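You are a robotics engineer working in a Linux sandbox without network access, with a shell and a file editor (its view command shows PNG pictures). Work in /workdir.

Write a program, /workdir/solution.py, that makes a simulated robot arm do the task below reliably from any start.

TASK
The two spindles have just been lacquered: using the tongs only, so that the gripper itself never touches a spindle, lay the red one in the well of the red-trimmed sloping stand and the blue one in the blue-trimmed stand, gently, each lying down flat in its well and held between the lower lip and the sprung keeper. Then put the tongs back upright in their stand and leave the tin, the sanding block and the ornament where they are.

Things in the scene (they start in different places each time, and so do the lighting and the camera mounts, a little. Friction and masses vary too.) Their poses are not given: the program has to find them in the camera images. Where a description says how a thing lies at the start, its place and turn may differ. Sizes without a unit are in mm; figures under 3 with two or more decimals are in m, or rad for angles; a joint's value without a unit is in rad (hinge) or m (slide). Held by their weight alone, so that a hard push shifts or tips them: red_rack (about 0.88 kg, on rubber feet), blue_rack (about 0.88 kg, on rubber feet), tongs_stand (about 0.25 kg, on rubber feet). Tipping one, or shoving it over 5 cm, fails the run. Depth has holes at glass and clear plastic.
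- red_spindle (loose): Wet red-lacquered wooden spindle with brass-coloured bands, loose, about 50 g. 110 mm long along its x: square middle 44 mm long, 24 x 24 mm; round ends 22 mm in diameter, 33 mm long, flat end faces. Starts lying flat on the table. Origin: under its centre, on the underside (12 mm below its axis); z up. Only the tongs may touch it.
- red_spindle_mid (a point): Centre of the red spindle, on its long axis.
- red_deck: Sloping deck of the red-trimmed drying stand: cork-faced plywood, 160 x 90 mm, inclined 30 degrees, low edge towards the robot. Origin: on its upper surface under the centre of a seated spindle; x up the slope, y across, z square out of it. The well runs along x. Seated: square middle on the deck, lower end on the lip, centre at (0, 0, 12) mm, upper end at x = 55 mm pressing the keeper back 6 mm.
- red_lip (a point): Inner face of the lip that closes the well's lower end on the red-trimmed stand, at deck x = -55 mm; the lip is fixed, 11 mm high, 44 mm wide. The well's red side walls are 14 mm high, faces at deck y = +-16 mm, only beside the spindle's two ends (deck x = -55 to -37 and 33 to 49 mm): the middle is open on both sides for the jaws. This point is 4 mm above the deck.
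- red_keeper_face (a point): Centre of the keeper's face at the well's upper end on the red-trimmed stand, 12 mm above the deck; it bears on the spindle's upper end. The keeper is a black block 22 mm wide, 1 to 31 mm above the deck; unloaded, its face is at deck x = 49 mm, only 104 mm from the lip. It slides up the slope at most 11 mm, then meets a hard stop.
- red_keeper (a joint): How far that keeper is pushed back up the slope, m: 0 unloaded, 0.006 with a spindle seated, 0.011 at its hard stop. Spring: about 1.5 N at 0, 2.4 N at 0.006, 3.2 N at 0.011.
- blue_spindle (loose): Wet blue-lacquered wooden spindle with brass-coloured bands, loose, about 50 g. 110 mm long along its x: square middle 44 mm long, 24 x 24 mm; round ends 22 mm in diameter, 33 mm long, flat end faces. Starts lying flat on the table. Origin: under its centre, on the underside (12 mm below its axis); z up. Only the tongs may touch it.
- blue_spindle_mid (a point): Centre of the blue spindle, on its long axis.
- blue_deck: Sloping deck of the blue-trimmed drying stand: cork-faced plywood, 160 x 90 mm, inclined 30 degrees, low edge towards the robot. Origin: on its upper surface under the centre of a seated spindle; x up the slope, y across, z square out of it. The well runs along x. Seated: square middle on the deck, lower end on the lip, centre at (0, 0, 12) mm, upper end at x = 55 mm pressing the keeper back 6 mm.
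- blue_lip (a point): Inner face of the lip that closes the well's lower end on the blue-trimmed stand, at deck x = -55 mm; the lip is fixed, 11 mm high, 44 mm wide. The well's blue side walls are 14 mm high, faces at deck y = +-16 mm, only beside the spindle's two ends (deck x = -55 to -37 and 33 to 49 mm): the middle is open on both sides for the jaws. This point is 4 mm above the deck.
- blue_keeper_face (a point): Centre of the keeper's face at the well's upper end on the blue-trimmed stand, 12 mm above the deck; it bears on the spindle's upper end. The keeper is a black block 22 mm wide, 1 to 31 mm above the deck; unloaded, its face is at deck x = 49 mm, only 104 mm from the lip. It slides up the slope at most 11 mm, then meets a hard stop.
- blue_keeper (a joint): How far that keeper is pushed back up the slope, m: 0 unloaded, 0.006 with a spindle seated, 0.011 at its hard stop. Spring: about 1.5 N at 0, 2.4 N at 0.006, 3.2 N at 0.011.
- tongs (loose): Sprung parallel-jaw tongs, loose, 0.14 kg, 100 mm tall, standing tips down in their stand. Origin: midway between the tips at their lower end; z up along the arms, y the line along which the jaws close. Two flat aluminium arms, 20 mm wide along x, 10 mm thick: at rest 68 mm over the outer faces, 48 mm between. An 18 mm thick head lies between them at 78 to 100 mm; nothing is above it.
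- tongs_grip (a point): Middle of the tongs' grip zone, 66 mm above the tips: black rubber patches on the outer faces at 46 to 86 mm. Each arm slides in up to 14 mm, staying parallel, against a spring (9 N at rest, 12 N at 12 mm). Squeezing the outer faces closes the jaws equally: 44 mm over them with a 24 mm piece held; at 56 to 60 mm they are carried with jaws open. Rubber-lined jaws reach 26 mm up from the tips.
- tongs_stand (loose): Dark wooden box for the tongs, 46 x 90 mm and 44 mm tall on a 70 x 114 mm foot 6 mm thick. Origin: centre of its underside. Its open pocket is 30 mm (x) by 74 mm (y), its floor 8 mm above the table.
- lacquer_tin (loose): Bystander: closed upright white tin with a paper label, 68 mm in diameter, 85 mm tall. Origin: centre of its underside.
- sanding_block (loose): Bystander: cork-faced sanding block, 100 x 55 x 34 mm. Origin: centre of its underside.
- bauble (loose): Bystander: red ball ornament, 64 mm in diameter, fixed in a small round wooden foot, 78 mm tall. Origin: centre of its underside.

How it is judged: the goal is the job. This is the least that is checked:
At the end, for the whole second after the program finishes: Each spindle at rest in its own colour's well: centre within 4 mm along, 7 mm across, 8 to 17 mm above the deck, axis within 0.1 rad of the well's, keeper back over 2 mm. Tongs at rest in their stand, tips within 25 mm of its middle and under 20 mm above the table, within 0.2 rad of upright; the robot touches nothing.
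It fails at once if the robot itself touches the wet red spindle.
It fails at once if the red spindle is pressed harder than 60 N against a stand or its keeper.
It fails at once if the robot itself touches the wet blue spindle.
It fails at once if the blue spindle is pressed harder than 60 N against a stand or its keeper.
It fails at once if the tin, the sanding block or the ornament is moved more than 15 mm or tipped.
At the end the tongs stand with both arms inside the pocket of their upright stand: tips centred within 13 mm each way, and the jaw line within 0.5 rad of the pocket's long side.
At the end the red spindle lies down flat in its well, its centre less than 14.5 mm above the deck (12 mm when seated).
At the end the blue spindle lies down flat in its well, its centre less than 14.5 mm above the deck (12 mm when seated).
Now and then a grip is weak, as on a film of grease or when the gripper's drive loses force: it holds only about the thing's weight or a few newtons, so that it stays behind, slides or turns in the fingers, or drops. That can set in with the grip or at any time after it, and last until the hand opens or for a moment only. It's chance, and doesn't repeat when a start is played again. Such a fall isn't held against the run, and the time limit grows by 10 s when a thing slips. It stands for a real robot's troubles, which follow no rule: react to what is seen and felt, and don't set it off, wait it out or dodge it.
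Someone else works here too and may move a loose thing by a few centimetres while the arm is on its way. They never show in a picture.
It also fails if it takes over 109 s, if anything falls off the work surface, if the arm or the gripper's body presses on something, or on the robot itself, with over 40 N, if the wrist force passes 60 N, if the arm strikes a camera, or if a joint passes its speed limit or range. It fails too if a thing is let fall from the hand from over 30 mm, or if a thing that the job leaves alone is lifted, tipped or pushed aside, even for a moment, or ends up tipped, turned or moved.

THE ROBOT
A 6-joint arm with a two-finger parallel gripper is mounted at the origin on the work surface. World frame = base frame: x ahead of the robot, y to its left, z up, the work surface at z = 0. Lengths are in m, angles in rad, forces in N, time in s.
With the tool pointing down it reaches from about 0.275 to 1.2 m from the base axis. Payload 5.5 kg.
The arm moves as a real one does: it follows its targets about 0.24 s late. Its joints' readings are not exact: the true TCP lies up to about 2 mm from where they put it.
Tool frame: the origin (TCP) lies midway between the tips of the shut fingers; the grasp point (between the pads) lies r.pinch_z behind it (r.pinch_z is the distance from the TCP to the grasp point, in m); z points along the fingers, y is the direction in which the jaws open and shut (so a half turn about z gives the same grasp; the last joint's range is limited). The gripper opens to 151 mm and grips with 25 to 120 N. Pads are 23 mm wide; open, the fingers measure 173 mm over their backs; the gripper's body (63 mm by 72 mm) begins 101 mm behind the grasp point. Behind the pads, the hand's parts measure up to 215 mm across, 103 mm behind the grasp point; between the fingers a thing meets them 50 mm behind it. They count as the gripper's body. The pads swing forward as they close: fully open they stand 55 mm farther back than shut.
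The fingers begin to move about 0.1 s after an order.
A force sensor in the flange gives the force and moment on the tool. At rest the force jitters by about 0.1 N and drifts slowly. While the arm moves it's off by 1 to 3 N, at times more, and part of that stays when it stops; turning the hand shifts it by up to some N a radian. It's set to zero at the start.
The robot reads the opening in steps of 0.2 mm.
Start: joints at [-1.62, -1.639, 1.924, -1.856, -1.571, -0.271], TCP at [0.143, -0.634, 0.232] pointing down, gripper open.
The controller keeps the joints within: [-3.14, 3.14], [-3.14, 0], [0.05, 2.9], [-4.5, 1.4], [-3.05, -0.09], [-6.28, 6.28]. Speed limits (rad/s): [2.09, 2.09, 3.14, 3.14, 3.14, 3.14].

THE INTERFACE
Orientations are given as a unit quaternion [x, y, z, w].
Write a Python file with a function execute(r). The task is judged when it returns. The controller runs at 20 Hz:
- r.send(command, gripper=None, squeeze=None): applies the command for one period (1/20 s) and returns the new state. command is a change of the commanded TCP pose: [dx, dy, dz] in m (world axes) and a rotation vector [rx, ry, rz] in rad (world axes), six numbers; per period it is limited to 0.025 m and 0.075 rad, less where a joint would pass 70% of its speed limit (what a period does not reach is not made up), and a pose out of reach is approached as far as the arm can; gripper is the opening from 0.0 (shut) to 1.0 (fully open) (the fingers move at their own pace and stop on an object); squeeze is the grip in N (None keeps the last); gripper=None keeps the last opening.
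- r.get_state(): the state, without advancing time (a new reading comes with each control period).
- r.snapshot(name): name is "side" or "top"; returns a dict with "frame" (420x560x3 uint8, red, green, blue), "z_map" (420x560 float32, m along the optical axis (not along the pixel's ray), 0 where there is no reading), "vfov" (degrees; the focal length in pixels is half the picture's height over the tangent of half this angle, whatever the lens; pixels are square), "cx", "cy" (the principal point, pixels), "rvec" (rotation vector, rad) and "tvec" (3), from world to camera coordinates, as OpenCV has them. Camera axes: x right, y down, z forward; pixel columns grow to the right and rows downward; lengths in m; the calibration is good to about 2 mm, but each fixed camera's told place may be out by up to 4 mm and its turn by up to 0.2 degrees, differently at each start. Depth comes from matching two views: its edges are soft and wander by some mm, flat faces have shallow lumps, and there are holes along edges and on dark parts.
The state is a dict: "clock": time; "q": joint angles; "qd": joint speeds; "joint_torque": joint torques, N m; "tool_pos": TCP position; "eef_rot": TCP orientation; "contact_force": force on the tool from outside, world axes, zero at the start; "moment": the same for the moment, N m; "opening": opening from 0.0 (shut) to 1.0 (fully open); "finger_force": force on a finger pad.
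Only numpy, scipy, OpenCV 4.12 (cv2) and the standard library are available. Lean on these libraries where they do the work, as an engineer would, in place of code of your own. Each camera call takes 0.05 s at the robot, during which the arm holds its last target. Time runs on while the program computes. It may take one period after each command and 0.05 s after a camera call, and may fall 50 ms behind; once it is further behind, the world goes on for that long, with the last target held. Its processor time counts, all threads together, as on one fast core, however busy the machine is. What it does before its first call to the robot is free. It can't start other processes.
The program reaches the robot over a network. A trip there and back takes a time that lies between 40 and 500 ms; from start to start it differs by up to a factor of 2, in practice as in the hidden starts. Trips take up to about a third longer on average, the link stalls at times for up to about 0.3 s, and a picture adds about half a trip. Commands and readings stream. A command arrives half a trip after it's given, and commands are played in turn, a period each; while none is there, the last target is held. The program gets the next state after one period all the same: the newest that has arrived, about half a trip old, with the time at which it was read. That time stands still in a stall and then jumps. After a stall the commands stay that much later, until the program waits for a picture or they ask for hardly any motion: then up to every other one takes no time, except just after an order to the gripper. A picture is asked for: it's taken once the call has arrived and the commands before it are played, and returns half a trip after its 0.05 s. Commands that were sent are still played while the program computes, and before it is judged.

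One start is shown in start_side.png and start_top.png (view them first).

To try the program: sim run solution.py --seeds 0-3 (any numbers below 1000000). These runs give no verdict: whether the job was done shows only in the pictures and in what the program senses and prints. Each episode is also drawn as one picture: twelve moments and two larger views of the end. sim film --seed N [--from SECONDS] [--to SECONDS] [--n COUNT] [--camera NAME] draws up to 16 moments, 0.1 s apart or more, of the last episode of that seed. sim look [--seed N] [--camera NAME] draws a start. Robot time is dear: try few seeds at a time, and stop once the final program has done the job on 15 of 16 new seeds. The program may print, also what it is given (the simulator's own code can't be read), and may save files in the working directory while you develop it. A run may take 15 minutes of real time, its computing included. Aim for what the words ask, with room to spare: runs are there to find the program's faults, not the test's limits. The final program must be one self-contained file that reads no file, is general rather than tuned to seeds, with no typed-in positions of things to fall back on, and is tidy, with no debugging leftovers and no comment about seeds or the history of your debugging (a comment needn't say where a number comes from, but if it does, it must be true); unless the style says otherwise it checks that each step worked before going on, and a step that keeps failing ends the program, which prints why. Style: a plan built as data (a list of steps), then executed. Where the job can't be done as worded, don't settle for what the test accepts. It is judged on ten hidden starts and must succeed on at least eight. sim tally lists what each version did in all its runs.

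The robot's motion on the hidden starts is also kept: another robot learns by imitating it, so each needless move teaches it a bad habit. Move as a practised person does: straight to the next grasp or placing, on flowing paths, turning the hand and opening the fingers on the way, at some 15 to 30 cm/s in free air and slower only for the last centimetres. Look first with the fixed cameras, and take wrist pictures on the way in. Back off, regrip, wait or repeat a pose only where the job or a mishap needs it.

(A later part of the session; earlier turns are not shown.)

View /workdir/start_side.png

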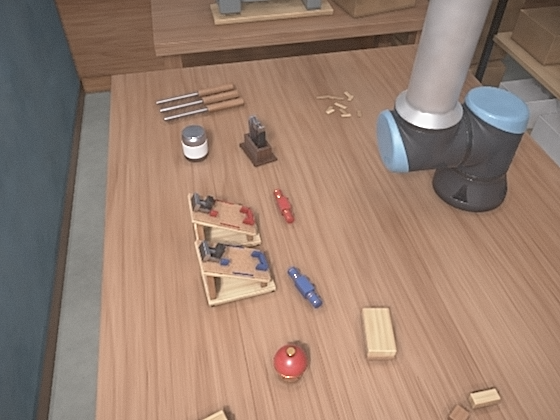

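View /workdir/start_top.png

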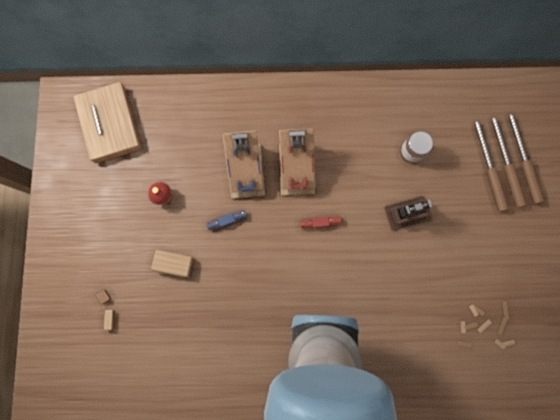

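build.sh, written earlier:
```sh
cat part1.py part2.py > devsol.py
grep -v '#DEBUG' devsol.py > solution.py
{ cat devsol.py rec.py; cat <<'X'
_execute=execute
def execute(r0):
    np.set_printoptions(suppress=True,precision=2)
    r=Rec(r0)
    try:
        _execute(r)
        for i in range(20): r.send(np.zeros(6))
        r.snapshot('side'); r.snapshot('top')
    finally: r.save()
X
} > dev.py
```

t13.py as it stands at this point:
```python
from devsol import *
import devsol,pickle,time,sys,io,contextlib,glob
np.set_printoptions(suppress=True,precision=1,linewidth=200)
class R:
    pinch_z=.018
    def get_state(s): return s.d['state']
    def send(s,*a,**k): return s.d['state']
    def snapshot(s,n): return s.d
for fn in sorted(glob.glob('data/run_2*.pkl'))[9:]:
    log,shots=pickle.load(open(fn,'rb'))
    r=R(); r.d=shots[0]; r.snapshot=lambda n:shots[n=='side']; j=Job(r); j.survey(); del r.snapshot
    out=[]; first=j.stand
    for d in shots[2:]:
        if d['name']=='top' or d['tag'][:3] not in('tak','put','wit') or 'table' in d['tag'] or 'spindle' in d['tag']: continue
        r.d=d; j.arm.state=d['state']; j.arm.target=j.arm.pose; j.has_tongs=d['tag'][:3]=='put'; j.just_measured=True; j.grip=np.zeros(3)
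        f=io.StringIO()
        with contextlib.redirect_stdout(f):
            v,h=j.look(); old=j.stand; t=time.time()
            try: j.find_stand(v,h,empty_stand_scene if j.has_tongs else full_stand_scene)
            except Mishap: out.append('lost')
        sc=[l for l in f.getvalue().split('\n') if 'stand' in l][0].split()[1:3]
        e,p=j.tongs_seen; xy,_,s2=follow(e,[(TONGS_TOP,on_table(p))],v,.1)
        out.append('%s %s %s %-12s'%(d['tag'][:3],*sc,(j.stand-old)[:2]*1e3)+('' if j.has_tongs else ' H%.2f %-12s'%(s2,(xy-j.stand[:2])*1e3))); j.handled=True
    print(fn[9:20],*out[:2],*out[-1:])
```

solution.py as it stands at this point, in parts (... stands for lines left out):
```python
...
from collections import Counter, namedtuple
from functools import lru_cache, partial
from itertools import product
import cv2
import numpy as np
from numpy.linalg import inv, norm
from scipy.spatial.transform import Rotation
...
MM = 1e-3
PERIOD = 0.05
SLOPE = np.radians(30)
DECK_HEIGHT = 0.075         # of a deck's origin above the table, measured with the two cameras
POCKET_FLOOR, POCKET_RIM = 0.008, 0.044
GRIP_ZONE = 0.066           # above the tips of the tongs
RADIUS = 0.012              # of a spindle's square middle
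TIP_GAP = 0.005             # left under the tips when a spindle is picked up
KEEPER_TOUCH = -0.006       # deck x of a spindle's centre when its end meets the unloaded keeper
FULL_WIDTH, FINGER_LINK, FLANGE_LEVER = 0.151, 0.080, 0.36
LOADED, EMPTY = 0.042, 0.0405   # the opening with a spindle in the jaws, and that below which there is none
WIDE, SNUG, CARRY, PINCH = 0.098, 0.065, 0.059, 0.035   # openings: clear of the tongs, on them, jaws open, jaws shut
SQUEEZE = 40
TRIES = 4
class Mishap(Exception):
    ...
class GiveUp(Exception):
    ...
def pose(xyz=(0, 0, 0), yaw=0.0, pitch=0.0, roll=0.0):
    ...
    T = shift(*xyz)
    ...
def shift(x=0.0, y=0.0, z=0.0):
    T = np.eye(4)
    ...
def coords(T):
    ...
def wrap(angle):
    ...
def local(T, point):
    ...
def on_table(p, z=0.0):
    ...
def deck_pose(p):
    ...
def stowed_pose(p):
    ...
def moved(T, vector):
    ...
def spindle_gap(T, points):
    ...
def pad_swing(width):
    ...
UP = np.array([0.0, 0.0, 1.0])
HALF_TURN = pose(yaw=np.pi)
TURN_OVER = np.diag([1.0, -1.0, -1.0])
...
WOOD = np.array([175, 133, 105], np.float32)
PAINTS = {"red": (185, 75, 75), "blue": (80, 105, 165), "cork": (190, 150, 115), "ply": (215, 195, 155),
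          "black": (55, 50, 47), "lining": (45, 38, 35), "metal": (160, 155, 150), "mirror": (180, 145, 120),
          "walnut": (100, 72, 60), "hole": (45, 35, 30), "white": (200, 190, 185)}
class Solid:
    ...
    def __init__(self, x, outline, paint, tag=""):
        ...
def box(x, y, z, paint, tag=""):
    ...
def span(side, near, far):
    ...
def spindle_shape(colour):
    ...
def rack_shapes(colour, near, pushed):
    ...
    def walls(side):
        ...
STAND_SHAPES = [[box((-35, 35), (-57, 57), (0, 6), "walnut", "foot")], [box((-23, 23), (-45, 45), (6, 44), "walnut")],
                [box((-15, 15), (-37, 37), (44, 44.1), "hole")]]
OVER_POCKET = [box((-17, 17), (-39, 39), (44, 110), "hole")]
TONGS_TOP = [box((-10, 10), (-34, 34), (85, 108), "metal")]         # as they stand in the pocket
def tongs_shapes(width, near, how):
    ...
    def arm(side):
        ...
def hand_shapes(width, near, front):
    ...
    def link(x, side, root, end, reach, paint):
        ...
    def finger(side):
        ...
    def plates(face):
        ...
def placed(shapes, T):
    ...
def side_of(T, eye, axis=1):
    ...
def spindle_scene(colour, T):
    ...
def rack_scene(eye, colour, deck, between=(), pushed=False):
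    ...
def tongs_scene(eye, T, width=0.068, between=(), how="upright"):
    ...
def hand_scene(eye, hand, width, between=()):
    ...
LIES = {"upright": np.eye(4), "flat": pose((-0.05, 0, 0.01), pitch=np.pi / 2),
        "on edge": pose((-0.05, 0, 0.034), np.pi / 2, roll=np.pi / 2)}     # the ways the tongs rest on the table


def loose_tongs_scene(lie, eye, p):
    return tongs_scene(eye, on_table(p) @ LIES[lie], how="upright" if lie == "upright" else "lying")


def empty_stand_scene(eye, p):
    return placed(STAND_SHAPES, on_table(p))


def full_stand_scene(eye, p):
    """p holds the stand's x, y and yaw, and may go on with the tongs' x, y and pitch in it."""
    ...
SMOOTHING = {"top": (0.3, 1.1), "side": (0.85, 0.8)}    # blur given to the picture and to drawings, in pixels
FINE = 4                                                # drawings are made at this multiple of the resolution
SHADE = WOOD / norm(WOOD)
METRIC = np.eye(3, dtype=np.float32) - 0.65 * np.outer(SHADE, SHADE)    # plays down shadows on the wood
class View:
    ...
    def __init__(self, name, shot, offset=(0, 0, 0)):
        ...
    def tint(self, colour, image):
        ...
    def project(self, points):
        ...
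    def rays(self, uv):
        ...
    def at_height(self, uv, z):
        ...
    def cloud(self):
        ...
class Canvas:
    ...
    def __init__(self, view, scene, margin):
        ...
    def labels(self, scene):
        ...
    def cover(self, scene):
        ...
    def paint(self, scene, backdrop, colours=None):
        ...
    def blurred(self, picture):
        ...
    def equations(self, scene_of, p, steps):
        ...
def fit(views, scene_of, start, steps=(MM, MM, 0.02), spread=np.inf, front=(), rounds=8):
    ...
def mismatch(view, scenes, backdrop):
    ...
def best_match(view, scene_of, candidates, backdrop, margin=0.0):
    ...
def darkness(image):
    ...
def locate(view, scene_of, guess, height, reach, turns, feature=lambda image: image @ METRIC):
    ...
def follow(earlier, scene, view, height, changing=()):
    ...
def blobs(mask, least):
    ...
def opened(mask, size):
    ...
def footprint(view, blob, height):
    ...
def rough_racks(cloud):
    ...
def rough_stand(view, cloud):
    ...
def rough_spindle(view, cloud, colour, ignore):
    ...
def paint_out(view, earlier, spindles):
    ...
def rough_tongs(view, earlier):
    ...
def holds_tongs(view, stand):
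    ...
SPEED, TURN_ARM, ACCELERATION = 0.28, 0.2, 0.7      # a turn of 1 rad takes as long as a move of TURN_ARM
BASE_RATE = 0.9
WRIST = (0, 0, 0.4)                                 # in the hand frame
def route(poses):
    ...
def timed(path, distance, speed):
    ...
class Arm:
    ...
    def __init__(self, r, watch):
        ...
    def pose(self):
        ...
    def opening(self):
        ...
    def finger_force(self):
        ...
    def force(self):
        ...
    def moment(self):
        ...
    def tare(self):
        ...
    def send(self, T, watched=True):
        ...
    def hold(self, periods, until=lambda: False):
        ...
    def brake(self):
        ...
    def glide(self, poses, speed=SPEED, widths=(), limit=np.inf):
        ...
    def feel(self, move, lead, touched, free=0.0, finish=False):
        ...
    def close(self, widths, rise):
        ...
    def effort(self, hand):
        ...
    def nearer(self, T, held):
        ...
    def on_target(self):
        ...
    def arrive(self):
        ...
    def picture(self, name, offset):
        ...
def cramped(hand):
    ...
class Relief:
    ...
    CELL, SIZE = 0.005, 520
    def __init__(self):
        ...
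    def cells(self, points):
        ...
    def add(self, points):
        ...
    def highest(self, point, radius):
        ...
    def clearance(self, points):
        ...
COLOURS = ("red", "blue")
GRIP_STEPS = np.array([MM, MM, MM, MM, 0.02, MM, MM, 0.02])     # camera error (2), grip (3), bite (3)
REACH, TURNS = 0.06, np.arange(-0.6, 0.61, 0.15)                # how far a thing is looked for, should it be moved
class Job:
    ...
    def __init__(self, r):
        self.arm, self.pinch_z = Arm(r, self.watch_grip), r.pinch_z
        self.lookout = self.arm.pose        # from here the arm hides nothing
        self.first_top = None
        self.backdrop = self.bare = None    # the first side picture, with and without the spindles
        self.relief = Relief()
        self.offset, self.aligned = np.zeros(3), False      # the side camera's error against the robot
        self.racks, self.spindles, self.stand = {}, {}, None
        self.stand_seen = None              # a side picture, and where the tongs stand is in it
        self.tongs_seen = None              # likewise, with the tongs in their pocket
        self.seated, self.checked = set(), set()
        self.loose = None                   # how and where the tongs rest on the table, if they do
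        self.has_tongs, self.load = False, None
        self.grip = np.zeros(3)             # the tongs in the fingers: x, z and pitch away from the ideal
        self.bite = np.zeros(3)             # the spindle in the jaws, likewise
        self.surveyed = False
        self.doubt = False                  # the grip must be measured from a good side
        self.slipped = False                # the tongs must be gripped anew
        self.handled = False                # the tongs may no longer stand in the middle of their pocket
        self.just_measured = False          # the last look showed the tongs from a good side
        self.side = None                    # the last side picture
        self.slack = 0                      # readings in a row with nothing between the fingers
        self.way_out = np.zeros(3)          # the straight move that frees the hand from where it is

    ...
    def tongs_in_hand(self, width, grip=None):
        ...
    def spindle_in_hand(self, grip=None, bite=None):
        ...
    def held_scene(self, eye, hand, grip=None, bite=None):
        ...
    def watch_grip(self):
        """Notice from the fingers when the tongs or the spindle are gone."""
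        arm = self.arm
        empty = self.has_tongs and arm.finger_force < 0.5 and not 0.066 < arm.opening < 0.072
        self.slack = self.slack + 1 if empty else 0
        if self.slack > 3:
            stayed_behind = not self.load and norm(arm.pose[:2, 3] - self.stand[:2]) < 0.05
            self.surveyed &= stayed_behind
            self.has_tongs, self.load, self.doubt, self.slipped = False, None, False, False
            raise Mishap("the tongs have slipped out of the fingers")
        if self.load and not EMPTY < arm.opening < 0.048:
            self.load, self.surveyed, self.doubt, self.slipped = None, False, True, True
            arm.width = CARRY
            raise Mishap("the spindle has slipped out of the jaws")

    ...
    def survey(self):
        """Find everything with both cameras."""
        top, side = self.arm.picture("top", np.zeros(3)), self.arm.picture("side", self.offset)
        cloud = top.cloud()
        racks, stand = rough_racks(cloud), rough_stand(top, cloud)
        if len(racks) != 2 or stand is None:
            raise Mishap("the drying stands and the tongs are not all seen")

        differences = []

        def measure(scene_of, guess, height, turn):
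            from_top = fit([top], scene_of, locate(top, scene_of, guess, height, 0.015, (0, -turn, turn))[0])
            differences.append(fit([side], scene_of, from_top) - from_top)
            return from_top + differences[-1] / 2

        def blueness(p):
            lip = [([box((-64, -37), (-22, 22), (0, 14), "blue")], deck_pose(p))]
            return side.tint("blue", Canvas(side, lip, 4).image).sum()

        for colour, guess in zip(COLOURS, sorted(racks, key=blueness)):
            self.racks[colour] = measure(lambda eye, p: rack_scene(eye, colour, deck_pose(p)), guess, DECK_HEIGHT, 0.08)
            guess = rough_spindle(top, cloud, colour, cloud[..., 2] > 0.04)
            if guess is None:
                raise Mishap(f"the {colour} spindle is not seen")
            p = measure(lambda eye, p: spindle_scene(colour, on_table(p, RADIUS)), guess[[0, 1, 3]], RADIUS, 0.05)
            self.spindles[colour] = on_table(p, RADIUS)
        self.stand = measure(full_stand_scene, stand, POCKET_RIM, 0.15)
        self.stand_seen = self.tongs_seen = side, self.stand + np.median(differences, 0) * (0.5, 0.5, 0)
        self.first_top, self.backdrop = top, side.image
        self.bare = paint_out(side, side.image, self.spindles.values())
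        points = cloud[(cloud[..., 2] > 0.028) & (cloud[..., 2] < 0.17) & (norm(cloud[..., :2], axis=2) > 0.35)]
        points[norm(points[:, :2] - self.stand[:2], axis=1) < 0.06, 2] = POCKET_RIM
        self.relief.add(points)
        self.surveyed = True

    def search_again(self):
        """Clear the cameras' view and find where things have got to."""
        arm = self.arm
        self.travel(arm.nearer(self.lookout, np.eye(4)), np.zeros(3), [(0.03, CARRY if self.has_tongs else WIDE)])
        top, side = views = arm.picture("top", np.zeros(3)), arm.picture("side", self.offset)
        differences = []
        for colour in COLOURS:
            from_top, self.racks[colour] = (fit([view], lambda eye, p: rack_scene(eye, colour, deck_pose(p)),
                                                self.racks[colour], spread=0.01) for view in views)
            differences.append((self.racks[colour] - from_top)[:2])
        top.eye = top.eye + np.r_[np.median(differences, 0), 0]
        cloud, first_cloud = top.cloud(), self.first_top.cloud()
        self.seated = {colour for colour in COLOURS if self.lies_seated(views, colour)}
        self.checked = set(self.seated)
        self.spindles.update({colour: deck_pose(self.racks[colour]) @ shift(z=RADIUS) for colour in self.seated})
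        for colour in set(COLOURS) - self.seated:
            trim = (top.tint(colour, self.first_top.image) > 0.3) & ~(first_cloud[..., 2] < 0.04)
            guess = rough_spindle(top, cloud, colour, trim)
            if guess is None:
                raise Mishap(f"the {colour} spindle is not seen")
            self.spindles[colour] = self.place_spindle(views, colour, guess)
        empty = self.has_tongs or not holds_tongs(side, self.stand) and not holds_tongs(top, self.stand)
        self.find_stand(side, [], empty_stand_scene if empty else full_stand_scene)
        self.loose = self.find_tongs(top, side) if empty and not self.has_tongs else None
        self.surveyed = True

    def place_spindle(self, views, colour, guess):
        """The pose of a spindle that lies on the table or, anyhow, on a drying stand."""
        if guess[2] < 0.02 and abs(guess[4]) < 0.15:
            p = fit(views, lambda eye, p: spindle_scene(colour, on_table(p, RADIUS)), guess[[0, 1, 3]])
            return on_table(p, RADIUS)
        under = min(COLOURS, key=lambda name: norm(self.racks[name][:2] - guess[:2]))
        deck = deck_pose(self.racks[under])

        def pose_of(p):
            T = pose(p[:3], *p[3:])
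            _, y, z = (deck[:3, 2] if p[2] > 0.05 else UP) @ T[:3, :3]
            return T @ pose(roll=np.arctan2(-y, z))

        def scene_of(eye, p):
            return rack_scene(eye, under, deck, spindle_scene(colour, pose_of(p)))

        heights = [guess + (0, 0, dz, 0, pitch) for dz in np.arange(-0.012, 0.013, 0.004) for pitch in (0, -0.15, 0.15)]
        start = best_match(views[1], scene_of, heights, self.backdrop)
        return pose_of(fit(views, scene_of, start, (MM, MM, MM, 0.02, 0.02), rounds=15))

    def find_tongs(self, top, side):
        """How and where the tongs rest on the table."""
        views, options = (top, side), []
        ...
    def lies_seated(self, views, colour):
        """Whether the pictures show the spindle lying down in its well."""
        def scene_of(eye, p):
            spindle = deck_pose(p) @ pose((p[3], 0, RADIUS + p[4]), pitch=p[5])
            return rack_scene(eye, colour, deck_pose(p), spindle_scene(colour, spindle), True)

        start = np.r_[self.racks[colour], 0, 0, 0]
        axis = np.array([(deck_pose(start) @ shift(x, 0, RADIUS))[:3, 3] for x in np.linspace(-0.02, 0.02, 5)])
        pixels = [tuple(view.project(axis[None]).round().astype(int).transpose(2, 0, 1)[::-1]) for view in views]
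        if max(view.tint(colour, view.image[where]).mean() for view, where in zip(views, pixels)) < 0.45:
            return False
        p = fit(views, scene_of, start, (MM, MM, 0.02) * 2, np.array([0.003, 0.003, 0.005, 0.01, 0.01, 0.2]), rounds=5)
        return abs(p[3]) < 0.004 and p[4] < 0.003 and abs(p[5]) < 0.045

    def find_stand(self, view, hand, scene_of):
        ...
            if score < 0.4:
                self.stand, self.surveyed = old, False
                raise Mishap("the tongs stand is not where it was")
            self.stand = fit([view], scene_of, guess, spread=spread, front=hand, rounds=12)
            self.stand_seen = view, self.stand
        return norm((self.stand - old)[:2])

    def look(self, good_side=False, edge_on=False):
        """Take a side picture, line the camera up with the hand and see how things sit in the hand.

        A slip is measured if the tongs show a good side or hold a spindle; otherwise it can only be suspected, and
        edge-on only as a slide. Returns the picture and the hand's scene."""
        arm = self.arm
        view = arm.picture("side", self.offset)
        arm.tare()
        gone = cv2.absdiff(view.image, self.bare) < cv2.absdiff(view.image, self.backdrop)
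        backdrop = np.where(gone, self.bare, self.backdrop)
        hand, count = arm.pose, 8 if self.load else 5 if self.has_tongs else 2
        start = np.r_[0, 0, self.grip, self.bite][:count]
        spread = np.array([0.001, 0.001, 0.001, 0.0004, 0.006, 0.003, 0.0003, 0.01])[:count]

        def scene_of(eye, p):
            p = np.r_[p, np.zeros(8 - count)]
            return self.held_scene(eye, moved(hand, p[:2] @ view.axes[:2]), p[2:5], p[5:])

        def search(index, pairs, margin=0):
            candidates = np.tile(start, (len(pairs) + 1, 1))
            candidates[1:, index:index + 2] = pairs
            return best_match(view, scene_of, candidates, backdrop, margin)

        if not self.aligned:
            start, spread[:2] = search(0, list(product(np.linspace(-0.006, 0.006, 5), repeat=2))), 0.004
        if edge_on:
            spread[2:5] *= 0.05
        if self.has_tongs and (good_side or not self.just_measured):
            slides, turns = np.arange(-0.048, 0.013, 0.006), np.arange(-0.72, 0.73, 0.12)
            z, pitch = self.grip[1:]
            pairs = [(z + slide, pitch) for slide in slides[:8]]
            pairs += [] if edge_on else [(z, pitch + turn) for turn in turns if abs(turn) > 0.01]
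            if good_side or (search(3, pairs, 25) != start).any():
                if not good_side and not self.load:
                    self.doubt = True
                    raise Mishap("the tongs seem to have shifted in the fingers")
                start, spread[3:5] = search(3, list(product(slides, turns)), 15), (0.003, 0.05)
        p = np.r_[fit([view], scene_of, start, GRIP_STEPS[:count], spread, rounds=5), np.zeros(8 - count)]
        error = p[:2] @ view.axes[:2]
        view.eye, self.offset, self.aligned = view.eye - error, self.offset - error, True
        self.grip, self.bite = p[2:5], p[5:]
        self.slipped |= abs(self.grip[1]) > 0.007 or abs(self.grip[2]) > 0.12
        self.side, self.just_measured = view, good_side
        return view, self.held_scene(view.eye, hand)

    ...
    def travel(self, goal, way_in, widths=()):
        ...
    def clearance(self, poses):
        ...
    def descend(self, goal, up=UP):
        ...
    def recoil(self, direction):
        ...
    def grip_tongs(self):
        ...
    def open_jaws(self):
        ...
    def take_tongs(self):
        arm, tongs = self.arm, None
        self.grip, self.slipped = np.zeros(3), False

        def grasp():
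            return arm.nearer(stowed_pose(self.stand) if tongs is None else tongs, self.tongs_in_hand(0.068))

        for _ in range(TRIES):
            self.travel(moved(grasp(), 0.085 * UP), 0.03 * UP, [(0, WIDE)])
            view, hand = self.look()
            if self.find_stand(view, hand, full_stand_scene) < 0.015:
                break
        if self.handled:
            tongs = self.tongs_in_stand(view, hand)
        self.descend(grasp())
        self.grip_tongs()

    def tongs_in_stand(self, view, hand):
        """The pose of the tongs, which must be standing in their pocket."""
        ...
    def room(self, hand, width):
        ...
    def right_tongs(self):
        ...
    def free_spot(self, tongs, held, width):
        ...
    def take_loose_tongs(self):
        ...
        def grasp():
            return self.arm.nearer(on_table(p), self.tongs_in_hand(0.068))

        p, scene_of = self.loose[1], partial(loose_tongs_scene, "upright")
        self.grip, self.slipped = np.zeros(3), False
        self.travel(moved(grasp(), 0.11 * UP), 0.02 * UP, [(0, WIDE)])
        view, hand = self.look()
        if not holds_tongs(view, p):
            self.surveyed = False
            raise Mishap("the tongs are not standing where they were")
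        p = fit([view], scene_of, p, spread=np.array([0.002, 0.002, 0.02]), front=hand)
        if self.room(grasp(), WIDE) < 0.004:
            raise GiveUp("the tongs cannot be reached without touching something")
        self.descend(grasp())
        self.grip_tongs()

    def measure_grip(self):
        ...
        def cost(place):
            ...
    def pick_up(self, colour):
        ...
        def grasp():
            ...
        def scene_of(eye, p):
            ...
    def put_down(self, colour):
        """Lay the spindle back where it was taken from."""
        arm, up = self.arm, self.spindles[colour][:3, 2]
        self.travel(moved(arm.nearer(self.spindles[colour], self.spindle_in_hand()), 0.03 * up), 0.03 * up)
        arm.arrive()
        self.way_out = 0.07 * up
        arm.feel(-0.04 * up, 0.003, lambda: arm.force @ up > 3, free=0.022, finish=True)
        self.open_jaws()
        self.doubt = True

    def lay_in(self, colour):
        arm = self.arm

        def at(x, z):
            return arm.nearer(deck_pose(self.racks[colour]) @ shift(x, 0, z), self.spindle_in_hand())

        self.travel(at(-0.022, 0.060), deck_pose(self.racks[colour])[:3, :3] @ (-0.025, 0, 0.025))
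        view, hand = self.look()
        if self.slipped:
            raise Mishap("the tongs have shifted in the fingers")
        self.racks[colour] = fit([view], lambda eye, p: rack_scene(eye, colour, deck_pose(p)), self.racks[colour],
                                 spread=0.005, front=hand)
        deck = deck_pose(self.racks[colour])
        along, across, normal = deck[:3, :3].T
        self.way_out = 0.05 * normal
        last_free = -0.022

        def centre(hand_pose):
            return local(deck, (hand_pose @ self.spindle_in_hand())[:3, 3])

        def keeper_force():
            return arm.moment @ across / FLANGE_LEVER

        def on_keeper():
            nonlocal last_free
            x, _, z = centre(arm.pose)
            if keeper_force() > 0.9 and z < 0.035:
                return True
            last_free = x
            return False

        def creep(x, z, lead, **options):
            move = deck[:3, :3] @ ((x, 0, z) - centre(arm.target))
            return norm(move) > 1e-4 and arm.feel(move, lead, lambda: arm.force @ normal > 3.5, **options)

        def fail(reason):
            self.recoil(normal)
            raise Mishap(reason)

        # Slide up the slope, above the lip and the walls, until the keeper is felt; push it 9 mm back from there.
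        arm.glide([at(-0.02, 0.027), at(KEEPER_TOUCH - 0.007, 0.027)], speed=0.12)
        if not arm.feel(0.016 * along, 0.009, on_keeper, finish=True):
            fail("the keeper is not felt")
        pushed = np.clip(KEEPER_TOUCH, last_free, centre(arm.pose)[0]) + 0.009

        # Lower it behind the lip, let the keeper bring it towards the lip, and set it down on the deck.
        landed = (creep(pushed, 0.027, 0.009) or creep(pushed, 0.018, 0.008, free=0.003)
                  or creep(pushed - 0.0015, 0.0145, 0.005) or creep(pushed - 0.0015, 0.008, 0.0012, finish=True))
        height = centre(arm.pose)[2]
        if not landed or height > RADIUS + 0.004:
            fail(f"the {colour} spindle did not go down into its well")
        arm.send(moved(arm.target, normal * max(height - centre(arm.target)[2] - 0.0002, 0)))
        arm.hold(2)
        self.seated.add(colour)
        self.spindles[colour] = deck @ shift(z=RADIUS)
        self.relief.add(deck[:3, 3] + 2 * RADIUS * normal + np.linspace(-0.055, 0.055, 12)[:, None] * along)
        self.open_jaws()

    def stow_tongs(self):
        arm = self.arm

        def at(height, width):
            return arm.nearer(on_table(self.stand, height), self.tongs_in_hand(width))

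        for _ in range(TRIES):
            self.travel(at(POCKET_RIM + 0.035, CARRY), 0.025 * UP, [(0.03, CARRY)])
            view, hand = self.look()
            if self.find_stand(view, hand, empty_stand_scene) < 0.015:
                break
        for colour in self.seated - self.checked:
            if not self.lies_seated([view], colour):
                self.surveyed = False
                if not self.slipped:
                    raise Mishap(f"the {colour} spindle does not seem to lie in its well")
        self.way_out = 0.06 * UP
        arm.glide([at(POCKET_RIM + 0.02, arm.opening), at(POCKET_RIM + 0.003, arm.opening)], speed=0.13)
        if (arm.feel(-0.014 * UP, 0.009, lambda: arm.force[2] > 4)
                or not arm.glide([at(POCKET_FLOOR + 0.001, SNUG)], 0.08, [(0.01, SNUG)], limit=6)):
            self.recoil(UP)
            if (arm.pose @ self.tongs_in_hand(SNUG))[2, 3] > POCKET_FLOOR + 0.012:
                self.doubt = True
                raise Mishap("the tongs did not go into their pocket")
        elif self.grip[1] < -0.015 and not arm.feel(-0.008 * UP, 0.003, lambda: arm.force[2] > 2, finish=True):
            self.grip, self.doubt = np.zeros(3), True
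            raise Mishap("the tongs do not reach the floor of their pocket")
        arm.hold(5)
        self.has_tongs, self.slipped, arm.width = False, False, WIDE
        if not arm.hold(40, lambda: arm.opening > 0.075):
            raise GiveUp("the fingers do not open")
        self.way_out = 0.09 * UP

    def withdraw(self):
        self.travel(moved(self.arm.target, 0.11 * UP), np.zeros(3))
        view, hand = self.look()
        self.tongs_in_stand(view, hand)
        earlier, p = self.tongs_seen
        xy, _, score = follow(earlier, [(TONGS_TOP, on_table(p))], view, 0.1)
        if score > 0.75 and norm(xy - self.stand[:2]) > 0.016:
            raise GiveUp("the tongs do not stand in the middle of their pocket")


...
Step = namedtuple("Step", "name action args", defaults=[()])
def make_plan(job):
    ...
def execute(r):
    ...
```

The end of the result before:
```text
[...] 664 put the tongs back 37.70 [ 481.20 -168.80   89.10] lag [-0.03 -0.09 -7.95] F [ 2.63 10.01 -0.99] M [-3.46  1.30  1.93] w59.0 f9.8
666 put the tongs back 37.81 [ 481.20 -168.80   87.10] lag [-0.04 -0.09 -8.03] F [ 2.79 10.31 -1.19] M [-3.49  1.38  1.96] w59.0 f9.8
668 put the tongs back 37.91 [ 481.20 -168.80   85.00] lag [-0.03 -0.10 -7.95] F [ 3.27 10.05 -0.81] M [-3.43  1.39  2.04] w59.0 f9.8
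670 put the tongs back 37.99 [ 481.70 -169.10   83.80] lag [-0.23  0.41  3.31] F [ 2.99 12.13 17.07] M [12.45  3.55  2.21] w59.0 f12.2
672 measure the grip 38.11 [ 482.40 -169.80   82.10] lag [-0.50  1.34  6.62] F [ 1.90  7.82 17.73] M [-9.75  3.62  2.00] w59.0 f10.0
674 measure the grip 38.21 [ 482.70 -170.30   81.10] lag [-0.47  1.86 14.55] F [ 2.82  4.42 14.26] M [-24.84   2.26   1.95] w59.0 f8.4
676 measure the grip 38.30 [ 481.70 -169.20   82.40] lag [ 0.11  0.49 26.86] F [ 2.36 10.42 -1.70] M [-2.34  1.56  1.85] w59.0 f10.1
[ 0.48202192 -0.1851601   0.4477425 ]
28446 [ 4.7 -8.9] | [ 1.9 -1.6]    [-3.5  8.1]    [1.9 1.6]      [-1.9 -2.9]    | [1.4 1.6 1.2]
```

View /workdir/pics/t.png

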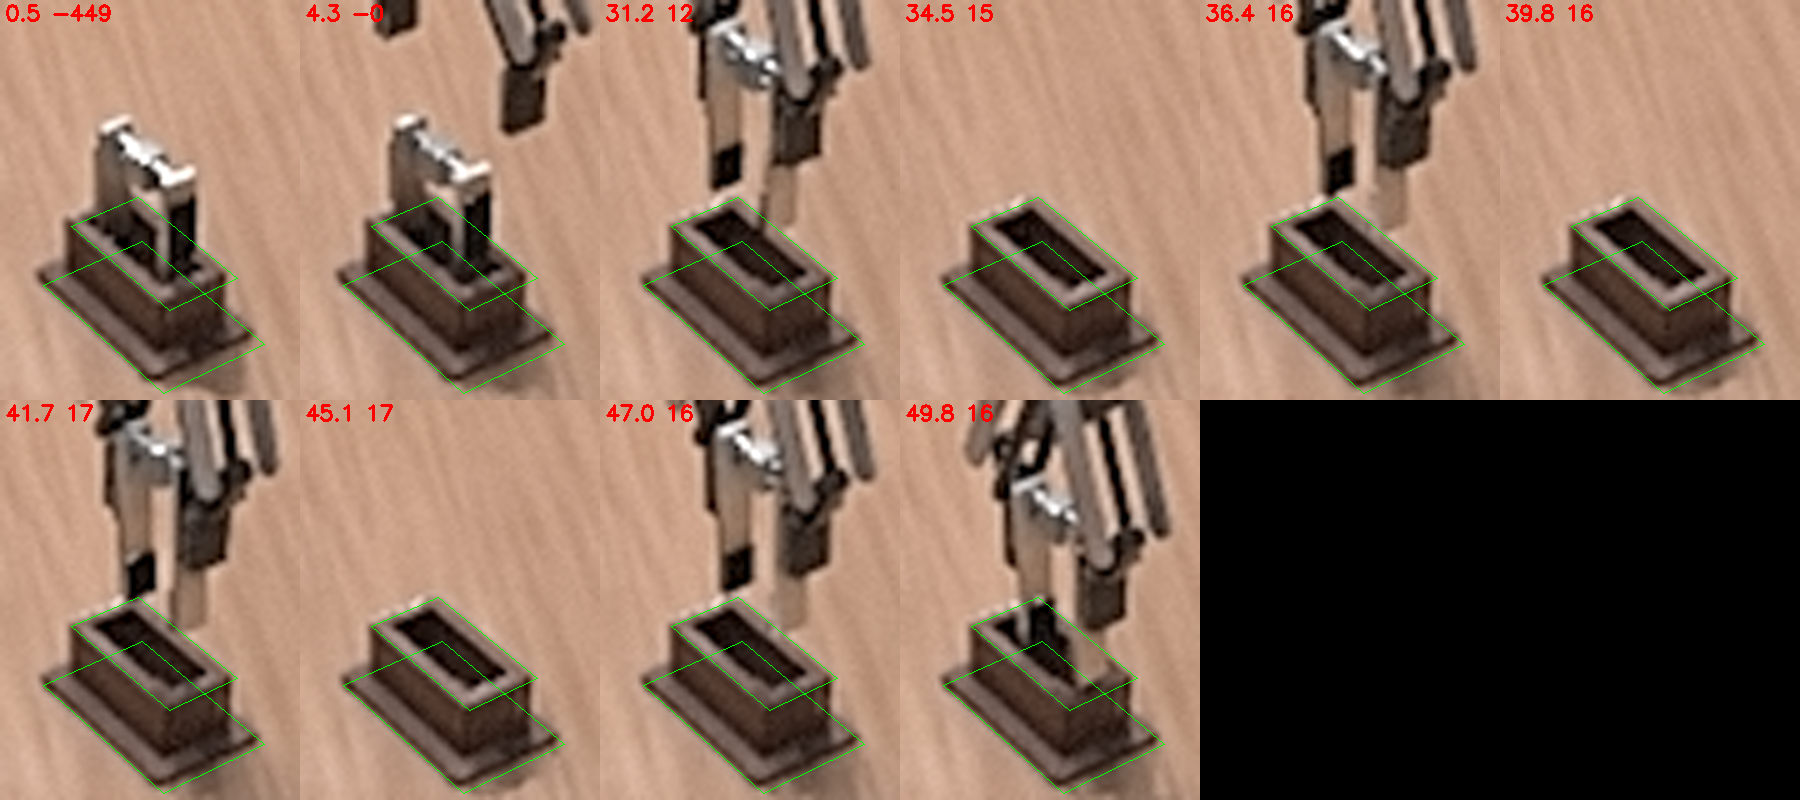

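```bash
cd /workdir && cat > t21.py <<'E'
from devsol import *
import pickle,sys
np.set_printoptions(suppress=True,precision=1,linewidth=200)
ims=[]
for fn in ['data/run_28446_2348.pkl','data/run_27783_12962.pkl','data/run_27768_12964.pkl']:
    log,shots=pickle.load(open(fn,'rb'))
    class R:
        pinch_z=.018
        def get_state(s): return shots[0]['state']
        def send(s,*a,**k): return shots[0]['state']
        def snapshot(s,n): return shots[n=='side']
    j=Job(R()); j.survey(); v=View('side',shots[1]); p0=j.stand_seen[1]
    for d in [(0,0),(4,-6),(-4,6),(0,-10),(0,10),(5,0),(-5,0)]:
        p=fit([v],full_stand_scene,p0+np.r_[d,0]*1e-3,rounds=20); print((p-p0)*[1e3,1e3,1e2],end=' ')
    print()
    p=fit([v],full_stand_scene,p0,rounds=20)
    c=Canvas(v,full_stand_scene(v.eye,p),8); c.equations(lambda q:full_stand_scene(v.eye,q),p,np.array([MM,MM,.02]))
    b=c.paint(full_stand_scene(v.eye,p),c.backdrop,c.colours)
    ims.append(cv2.resize(np.hstack([c.image,b,128+2*(c.image-b)]).clip(0,255).astype(np.uint8)[...,::-1],(1300,450),interpolation=cv2.INTER_CUBIC))
cv2.imwrite('pics/t.png',np.vstack(ims))
E
OMP_NUM_THREADS=1 python3 t21.py
```

View /workdir/pics/t.png

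```text
[ 3.6 -9.7 -2.1] [ 3.6 -9.6 -2.3] [ 3.6 -9.6 -2.2] [ 3.6 -9.2 -2. ] [ 3.6 -9.6 -2.1] [ 3.6 -9.7 -2.1] [ 3.6 -9.6 -2.1] 
[-0.8  0.1 -1.3] [-0.9 -0.2 -1.4] [-0.9  0.3 -1.2] [-0.9 -0.  -1.3] [-0.8  0.3 -1.3] [-0.8  0.2 -1.3] [-0.9  0.2 -1.2] 
[-0.6 -1.4  0.5] [-0.6 -1.2  0.4] [-0.7 -0.9  0. ] [-0.5 -1.3  0.8] [-0.7 -0.9 -0.1] [-0.4 -1.   0.4] [-0.7 -0.9  0.2]
```

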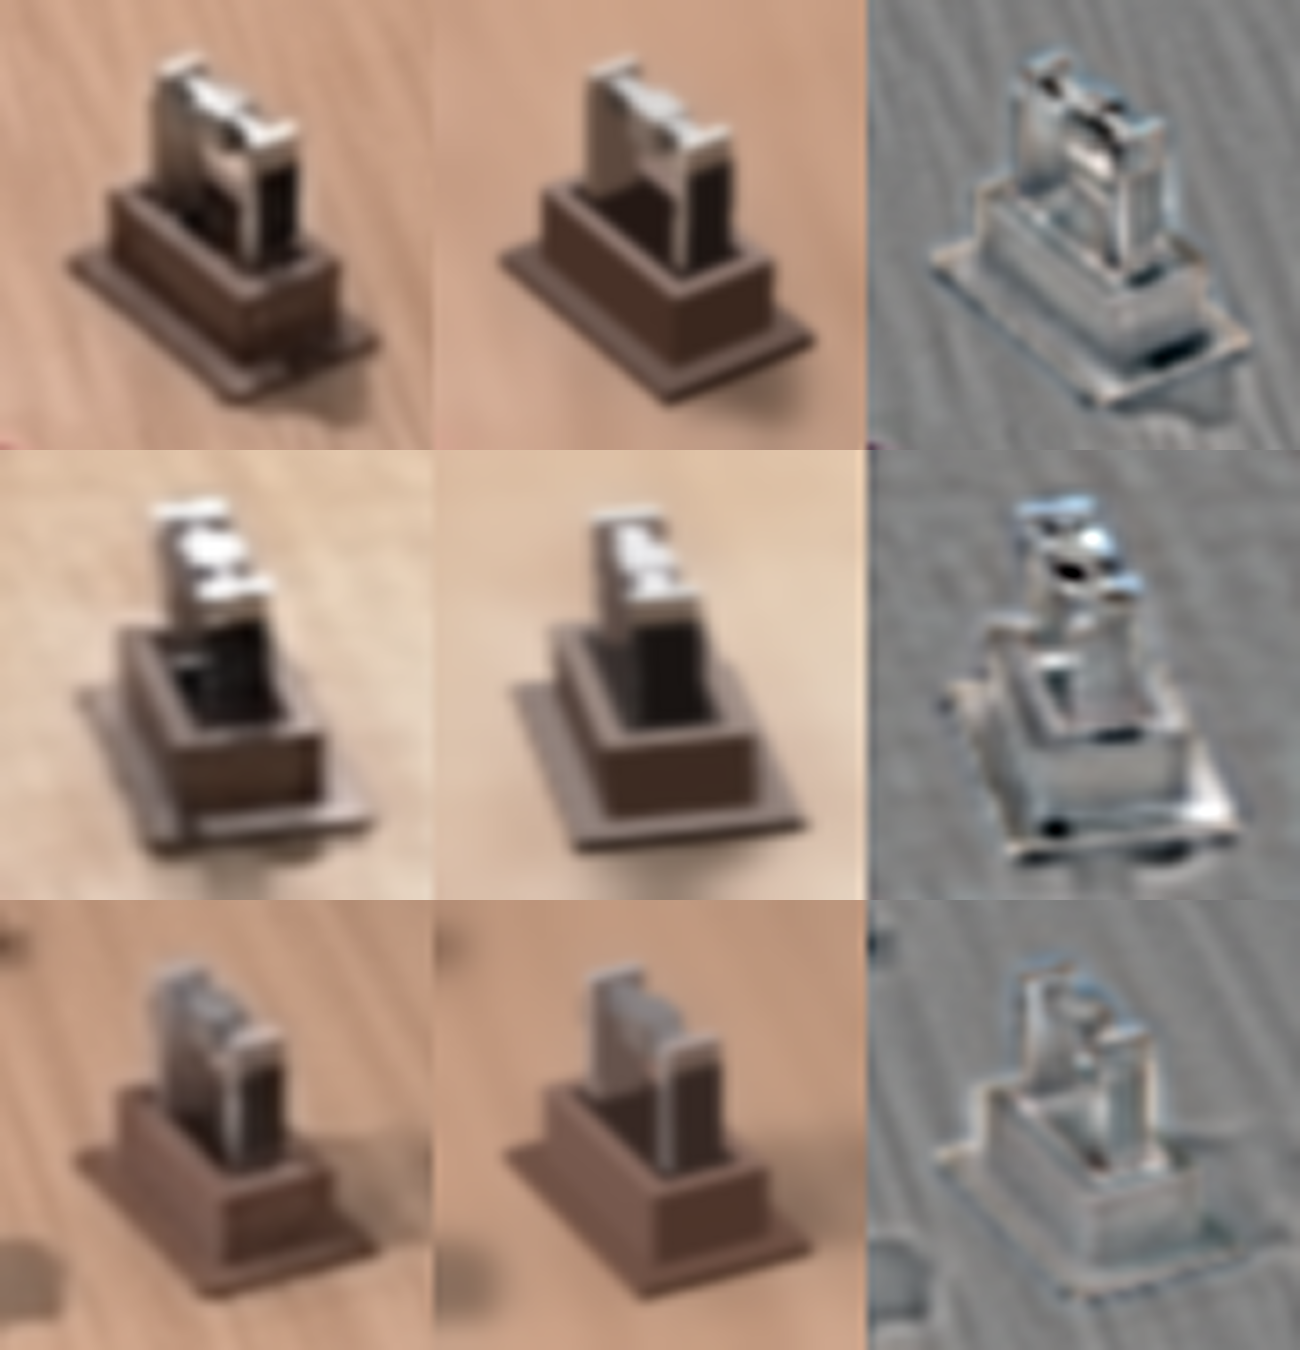

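```bash
cd /workdir && python3 - <<'E'
def edit(fn,pairs):
    s=open(fn).read()
    for a,b in pairs:
        assert s.count(a)==1,a
        s=s.replace(a,b)
    open(fn,'w').write(s)
s=open('part3.py').read()
edit('part3.py',[
(s[s.index("        differences = []\n\n        def measure"):s.index("        self.first_top, self.backdrop = top")],
'''        def from_top(scene_of, guess, height, turn):
            return scene_of, fit([top], scene_of, locate(top, scene_of, guess, height, 0.015, (0, -turn, turn))[0])

        def blueness(p):
            lip = [([box((-64, -37), (-22, 22), (0, 14), "blue")], deck_pose(p))]
            return side.tint("blue", Canvas(side, lip, 4).image).sum()

        things = [from_top(partial(empty_rack_scene, colour), guess, DECK_HEIGHT, 0.08)
                  for colour, guess in zip(COLOURS, sorted(racks, key=blueness))]
        for colour in COLOURS:
            guess = rough_spindle(top, cloud, colour, cloud[..., 2] > 0.04)
            if guess is None:
                raise Mishap(f"the {colour} spindle is not seen")
            things.append(from_top(partial(lying_spindle_scene, colour), guess[[0, 1, 3]], RADIUS, 0.05))
        things.append(from_top(full_stand_scene, stand, POCKET_RIM, 0.15))

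        # The cameras disagree by a shift. Places are kept as the side camera has them, till it is lined up.
        scene_of, p = things[0]
        common = (locate(side, scene_of, p, DECK_HEIGHT, 0.025, [0])[0] - p) * (1, 1, 0)
        differences = np.array([fit([side], scene_of, p + common, rounds=15) - p for scene_of, p in things])
        print("  common", common * 1e3, (differences[:, :2] * 1e3).round(1).tolist())  #DEBUG
        common = np.median(differences, 0) * (1, 1, 0)
        places = [p + (common + difference) / 2 for (_, p), difference in zip(things, differences)]
        self.racks = dict(zip(COLOURS, places[:2]))
        self.spindles = {colour: on_table(p, RADIUS) for colour, p in zip(COLOURS, places[2:4])}
        self.stand, self.stand_seen = places[4] - common / 2, (side, places[4])
        self.first_sight = self.stand_seen
'''),
('''        self.tongs_seen = None              # likewise, with the tongs in their pocket
''','''        self.first_sight = None             # the first of these
        self.taken = None                   # where the stand was taken to be when the tongs were gripped, and the hand
        self.misses = 0                     # of the pocket, in a row
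'''),
('''            from_top, self.racks[colour] = (fit([view], lambda eye, p: rack_scene(eye, colour, deck_pose(p)),
                                                self.racks[colour], spread=0.01) for view in views)
            differences.append((self.racks[colour] - from_top)[:2])
''','''            scene_of = partial(empty_rack_scene, colour)
            self.racks[colour] = fit([side], scene_of, self.racks[colour], spread=0.01)
            guess = locate(top, scene_of, self.racks[colour], DECK_HEIGHT, 0.02, [0])[0]
            differences.append((self.racks[colour] - fit([top], scene_of, guess, spread=0.01))[:2])
'''),
('''            p = fit(views, lambda eye, p: spindle_scene(colour, on_table(p, RADIUS)), guess[[0, 1, 3]])
            return on_table(p, RADIUS)
''','''            return on_table(fit(views, partial(lying_spindle_scene, colour), guess[[0, 1, 3]]), RADIUS)
'''),
('''        view.eye, self.offset, self.aligned = view.eye - error, self.offset - error, True
''','''        view.eye, self.offset = view.eye - error, self.offset - error
        if not self.aligned:
            self.line_up(view)
'''),
('''    def look(self, good_side''','''    def line_up(self, view):
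        """Correct the surveyed places for the side camera's error, which this view allows for."""
        def corrected(point):
            return view.at_height(self.first_sight[0].project(point), point[2])

        for colour in COLOURS:
            self.racks[colour][:2] = corrected(np.r_[self.racks[colour][:2], DECK_HEIGHT])[:2]
            self.spindles[colour][:3, 3] = corrected(self.spindles[colour][:3, 3])
        self.aligned = True

    def look(self, good_side'''),
('''        self.descend(grasp())
        self.grip_tongs()

    def tongs_in_stand''','''        self.descend(grasp())
        self.taken = self.stand, arm.target
        self.grip_tongs()

    def tongs_in_stand'''),
('''        def scene_of(eye, p):
            return spindle_scene(colour, on_table(p, RADIUS))

        up = self.spindles[colour][:3, 2]
''','''        scene_of, up = partial(lying_spindle_scene, colour), self.spindles[colour][:3, 2]
'''),
('''        self.racks[colour] = fit([view], lambda eye, p: rack_scene(eye, colour, deck_pose(p)), self.racks[colour],
                                 spread=0.005, front=hand)
''','''        scene_of = partial(empty_rack_scene, colour)
        self.racks[colour] = fit([view], scene_of, self.racks[colour], spread=0.005, front=hand)
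'''),
('''        arm = self.arm

        def at(height, width):
            return arm.nearer(on_table(self.stand, height), self.tongs_in_hand(width))

        for _ in range(TRIES):
            self.travel(at(POCKET_RIM + 0.035, CARRY), 0.025 * UP, [(0.03, CARRY)])
            view, hand = self.look()
            if self.find_stand(view, hand, empty_stand_scene) < 0.015:
                break
''','''        """Put the tongs in their pocket. After a miss the jaws are narrowed and the aim is shifted."""
        arm = self.arm
        carry, aside = 0.048 if self.misses else CARRY, (0, 0, 0.004, -0.004)[self.misses % 4]

        def at(height, width):
            return arm.nearer(on_table(self.stand, height) @ shift(x=aside), self.tongs_in_hand(width))

        for _ in range(TRIES):
            self.travel(at(POCKET_RIM + 0.035, carry), 0.025 * UP, [(0.03, carry)])
            view, hand = self.look()
            if self.find_stand(view, hand, empty_stand_scene) < 0.015:
                break
        if self.taken and norm((self.stand - self.taken[0])[:2]) < 0.01:
            # The stand has not been moved, so the tongs go back exactly where the hand took them from.
            self.stand = self.taken[0] + self.grip[0] * self.taken[1][:3, 0] * (1, 1, 0)
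'''),
('''                self.doubt = True
                raise Mishap("the tongs did not go into their pocket")
''','''                self.doubt, self.misses = True, self.misses + 1
                raise Mishap("the tongs did not go into their pocket")
'''),
("        self.has_tongs, self.slipped, arm.width = False, False, WIDE\n","        self.has_tongs, self.slipped, self.misses, arm.width = False, False, 0, WIDE\n"),
('''        earlier, p = self.tongs_seen
        xy, _, score = follow(earlier, [(TONGS_TOP, on_table(p))], view, 0.1)
''','''        earlier, p = self.first_sight
        xy, _, score = follow(earlier, [(TONGS_TOP, on_table(p))], view, 0.1)
'''),
('''        if len(racks) != 2 or stand is None:
            raise Mishap("the drying stands and the tongs are not all seen")

''','''        if len(racks) != 2 or stand is None:
            raise Mishap("the drying stands and the tongs are not all seen")

'''),
])
edit('part1.py',[('''def empty_stand_scene(eye, p):''','''def lying_spindle_scene(colour, eye, p):
    return spindle_scene(colour, on_table(p, RADIUS))


def empty_rack_scene(colour, eye, p):
    return rack_scene(eye, colour, deck_pose(p))


def empty_stand_scene(eye, p):''')])
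E
sh build.sh; python3 -m pyflakes solution.py;  awk 'length>120{print FILENAME":"FNR": "length}' solution.py; cat > t22.py <<'E'
from devsol import *
import devsol,pickle,time,glob,io,contextlib
np.set_printoptions(suppress=True,precision=1,linewidth=200,floatmode='fixed')
class R:
    pinch_z=.018
    def get_state(s): return s.d['state']
    def send(s,*a,**k): return s.d['state']
    def snapshot(s,n): return s.d
seen=set()
for fn in sorted(glob.glob('data/run_2*.pkl'))[::-1]:
    log,shots=pickle.load(open(fn,'rb')); key=tuple(np.round(shots[0]['tvec'],5).ravel())
    if key in seen or len(shots)<5: continue
    seen.add(key)
    r=R(); r.d=shots[0]; r.snapshot=lambda n:shots[n=='side']; j=Job(r); t=time.time(); j.survey(); t=time.time()-t; del r.snapshot
    out=[]
    for d in shots[2:7]:
        tag=d['tag'][:3]
        if d['name']=='top' or tag not in('tak','pic','lay') or tag!='tak' and 'spindle' not in d['tag']: continue
        colour='red' if 'red' in d['tag'] else 'blue'
        r.d=d; j.arm.state=d['state']; j.arm.target=j.arm.pose; j.has_tongs=tag!='tak'; j.just_measured=True; j.load=colour if tag=='lay' else None
        with contextlib.redirect_stdout(io.StringIO()):
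            try: v,h=j.look(edge_on=tag=='pic')
            except Mishap: continue
            if tag=='tak': j.find_stand(v,h,full_stand_scene)
        sc,old={'tak':(full_stand_scene,j.stand),'pic':(partial(lying_spindle_scene,colour),coords(j.spindles[colour])[[0,1,3]]),'lay':(partial(empty_rack_scene,colour),j.racks[colour])}[tag]
        out.append('%s %-11s'%(tag,(fit([v],sc,old,front=h,rounds=20)-old)[:2]*1e3))
    print(fn[9:14],'%.2fs'%t,*out)
E
OMP_NUM_THREADS=1 python3 t22.py
```

```text
  common [ 13.1 -13.3   0.0] [[13.2, -13.4], [13.1, -9.9], [11.2, -10.3], [12.1, -10.5], [9.7, -17.0]]
28446 0.28s tak [-0.4 -3.3] pic [-1.0 -1.4] lay [ 0.5 -2.4] pic [-1.6 -2.9] lay [ 0.1 -4.4]
  common [3.7 7.0 0.0] [[0.6, 1.9], [2.0, 4.4], [2.1, 3.6], [2.0, 4.1], [0.2, 3.7]]
28177 0.33s tak [-1.3  0.4] pic [-0.3 -1.6] lay [ 0.7 -2.6] pic [-0.5 -2.7] lay [ 0.1 -4.1]
  common [0.9 7.3 0.0] [[0.2, 7.4], [-0.4, 4.8], [-2.1, 4.6], [0.7, 6.2], [0.1, 4.7]]
28145 0.24s tak [0.6 1.3]   pic [-6.9  2.2] tak [-0.4  0.4]
  common [ 6.9 -2.0  0.0] [[5.0, -1.5], [4.9, -1.0], [6.2, -1.8], [6.4, -0.5], [6.9, -5.2]]
28125 0.24s tak [ 0.2 -2.1] pic [-0.1  2.3] lay [-0.6  0.2]
  common [ 4.5 10.6  0.0] [[3.0, 8.1], [3.4, 8.7], [5.1, 8.2], [5.3, 8.7], [4.1, 7.3]]
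27771 0.28s tak [-0.2  0.1] pic [ 0.4 -1.0] lay [ 0.4 -1.3] pic [ 0.9 -1.5] lay [ 0.3 -2.1]
  common [0.0 0.0 0.0] [[1.2, 1.5], [1.6, 0.8], [-0.9, 3.8], [0.7, 3.2], [0.7, 0.1]]
27769 0.24s tak [ 0.7 -0.2] pic [-0.7 -1.9] lay [ 1.7 -2.6] pic [ 0.2 -0.6] lay [ 0.7 -4.0]
  common [ 1.6 -3.4  0.0] [[1.1, -1.9], [2.2, -1.3], [0.7, -0.3], [-0.0, -0.9], [-0.6, -3.2]]
27768 0.26s tak [-1.3 -1.7] pic [ 0.8 -0.1] lay [ 2.0 -2.2] pic [ 0.6 -0.3] lay [ 1.6 -1.7]
  common [ 4.7 -9.8  0.0] [[4.5, -7.0], [5.1, -8.9], [4.8, -7.2], [5.7, -7.3], [4.2, -10.8]]
26545 0.23s tak [-0.9 -2.3] pic [ 0.3 -1.6] lay [ 1.1 -2.4]
  common [-2.0  0.4  0.0] [[-2.2, 0.8], [-2.4, 0.7], [0.2, 0.9], [-1.2, 1.3], [-3.7, 0.3]]
26540 0.23s tak [-0.4  0.2] tak [-0.5  0.6] pic [ 0.5 -1.9]
  common [ 4.1 -4.3  0.0] [[4.1, -4.7], [4.0, -3.2], [6.8, -4.3], [4.7, -3.3], [3.4, -5.8]]
26524 0.23s tak [-0.1 -0.5] pic [ 0.1 -0.7] lay [ 0.2 -1.6] pic [ 0.9 -1.9] lay [-0.3 -3.6]
  common [ 6.0 -4.6  0.0] [[6.4, -2.5], [7.1, -3.1], [7.2, -1.2], [7.4, 0.4], [7.3, -3.3]]
26411 0.29s tak [-2.9  1.8] pic [-0.4  1.4] lay [ 1.0 -0.7] pic [-0.0  1.6] lay [ 0.1 -2.2]
  common [-5.0 -2.5  0.0] [[-4.5, -2.5], [-4.5, -0.9], [-4.8, -3.1], [-4.8, -2.0], [-5.2, -1.4]]
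26410 0.23s tak [-0.3  0.1] pic [ 0.1 -0.2] lay [ 1.1 -1.0] pic [-13.6 -15.3] pic [-17.7 -29.1]
  common [ 2.4 -0.5  0.0] [[2.8, -1.4], [1.9, -0.5], [3.0, -2.2], [2.6, -1.7], [3.0, -3.7]]
26408 0.24s tak [ 0.5 -1.6] pic [ 1.1 -0.7] lay [ 1.7 -1.6] pic [ 0.3 -1.5] lay [ 1.8 -2.1]
  common [-1.8  3.3  0.0] [[-1.2, 6.5], [-0.8, 7.1], [-0.4, 7.3], [-0.8, 6.8], [0.4, 6.7]]
26407 0.25s tak [1.2 0.9]   pic [ 0.2 -0.6] lay [ 1.3 -1.0] pic [0.2 0.5]   lay [ 0.9 -1.2]
  common [ 2.4 -0.6  0.0] [[2.1, 1.1], [1.4, 1.3], [2.4, 0.4], [2.8, 1.0], [3.2, -0.9]]
26320 0.25s tak [0.2 0.1]  
  common [ 0.0 -0.0  0.0] [[0.4, 2.4], [0.3, 0.5], [0.9, 2.4], [2.4, 4.7], [-0.9, 4.8]]
26312 0.26s tak [-0.7  2.4] pic [-1.2 -0.6]
  common [-1.6  7.8  0.0] [[-1.9, 9.1], [-2.6, 5.9], [0.1, 8.1], [-1.6, 6.8], [0.8, 10.3]]
26299 0.23s tak [0.8 1.0]   pic [-13.8  -1.6] pic [-13.9  -3.7] lay [ 1.3 -1.9]
  common [ 4.8 -1.2  0.0] [[4.2, 1.8], [4.8, 2.6], [5.1, 2.6], [3.1, 2.0], [3.2, 0.3]]
26298 0.28s tak [-0.5 -1.6] pic [ 0.3 -1.2] lay [ 2.9 -1.5]
  common [-2.7 -2.4  0.0] [[-3.7, -3.2], [-3.1, -4.5], [-2.6, -3.2], [-3.2, -3.5], [-2.8, -5.2]]
26129 0.30s tak [-2.2 -2.7] pic [-0.5 -1.7] lay [ 0.3 -5.1]
  common [4.8 1.8 0.0] [[3.9, 4.3], [4.5, 5.2], [6.2, 4.1], [4.4, 3.3], [5.4, 2.9]]
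25155 0.31s tak [ 0.5 -0.5]
  common [0.0 0.0 0.0] [[-1.4, 1.2], [-1.1, 2.6], [0.2, 2.0], [-0.2, 1.2], [-2.2, -1.3]]
24973 0.28s tak [-0.4 -1.4]
  common [ 3.7 -8.8  0.0] [[2.5, -5.7], [2.9, -5.5], [1.7, -5.0], [3.4, -5.5], [1.5, -6.3]]
24963 0.27s tak [-0.4 -1.7]
  common [2.9 5.1 0.0] [[2.1, 6.9], [2.0, 5.6], [3.8, 7.4], [3.0, 6.4], [3.1, 10.1]]
24952 0.25s tak [-0.5 -0.5]
  common [-6.4  1.2  0.0] [[-5.1, 2.0], [-4.7, 0.8], [-3.4, 0.7], [-4.5, 1.8], [-4.0, 1.6]]
24445 0.25s
```

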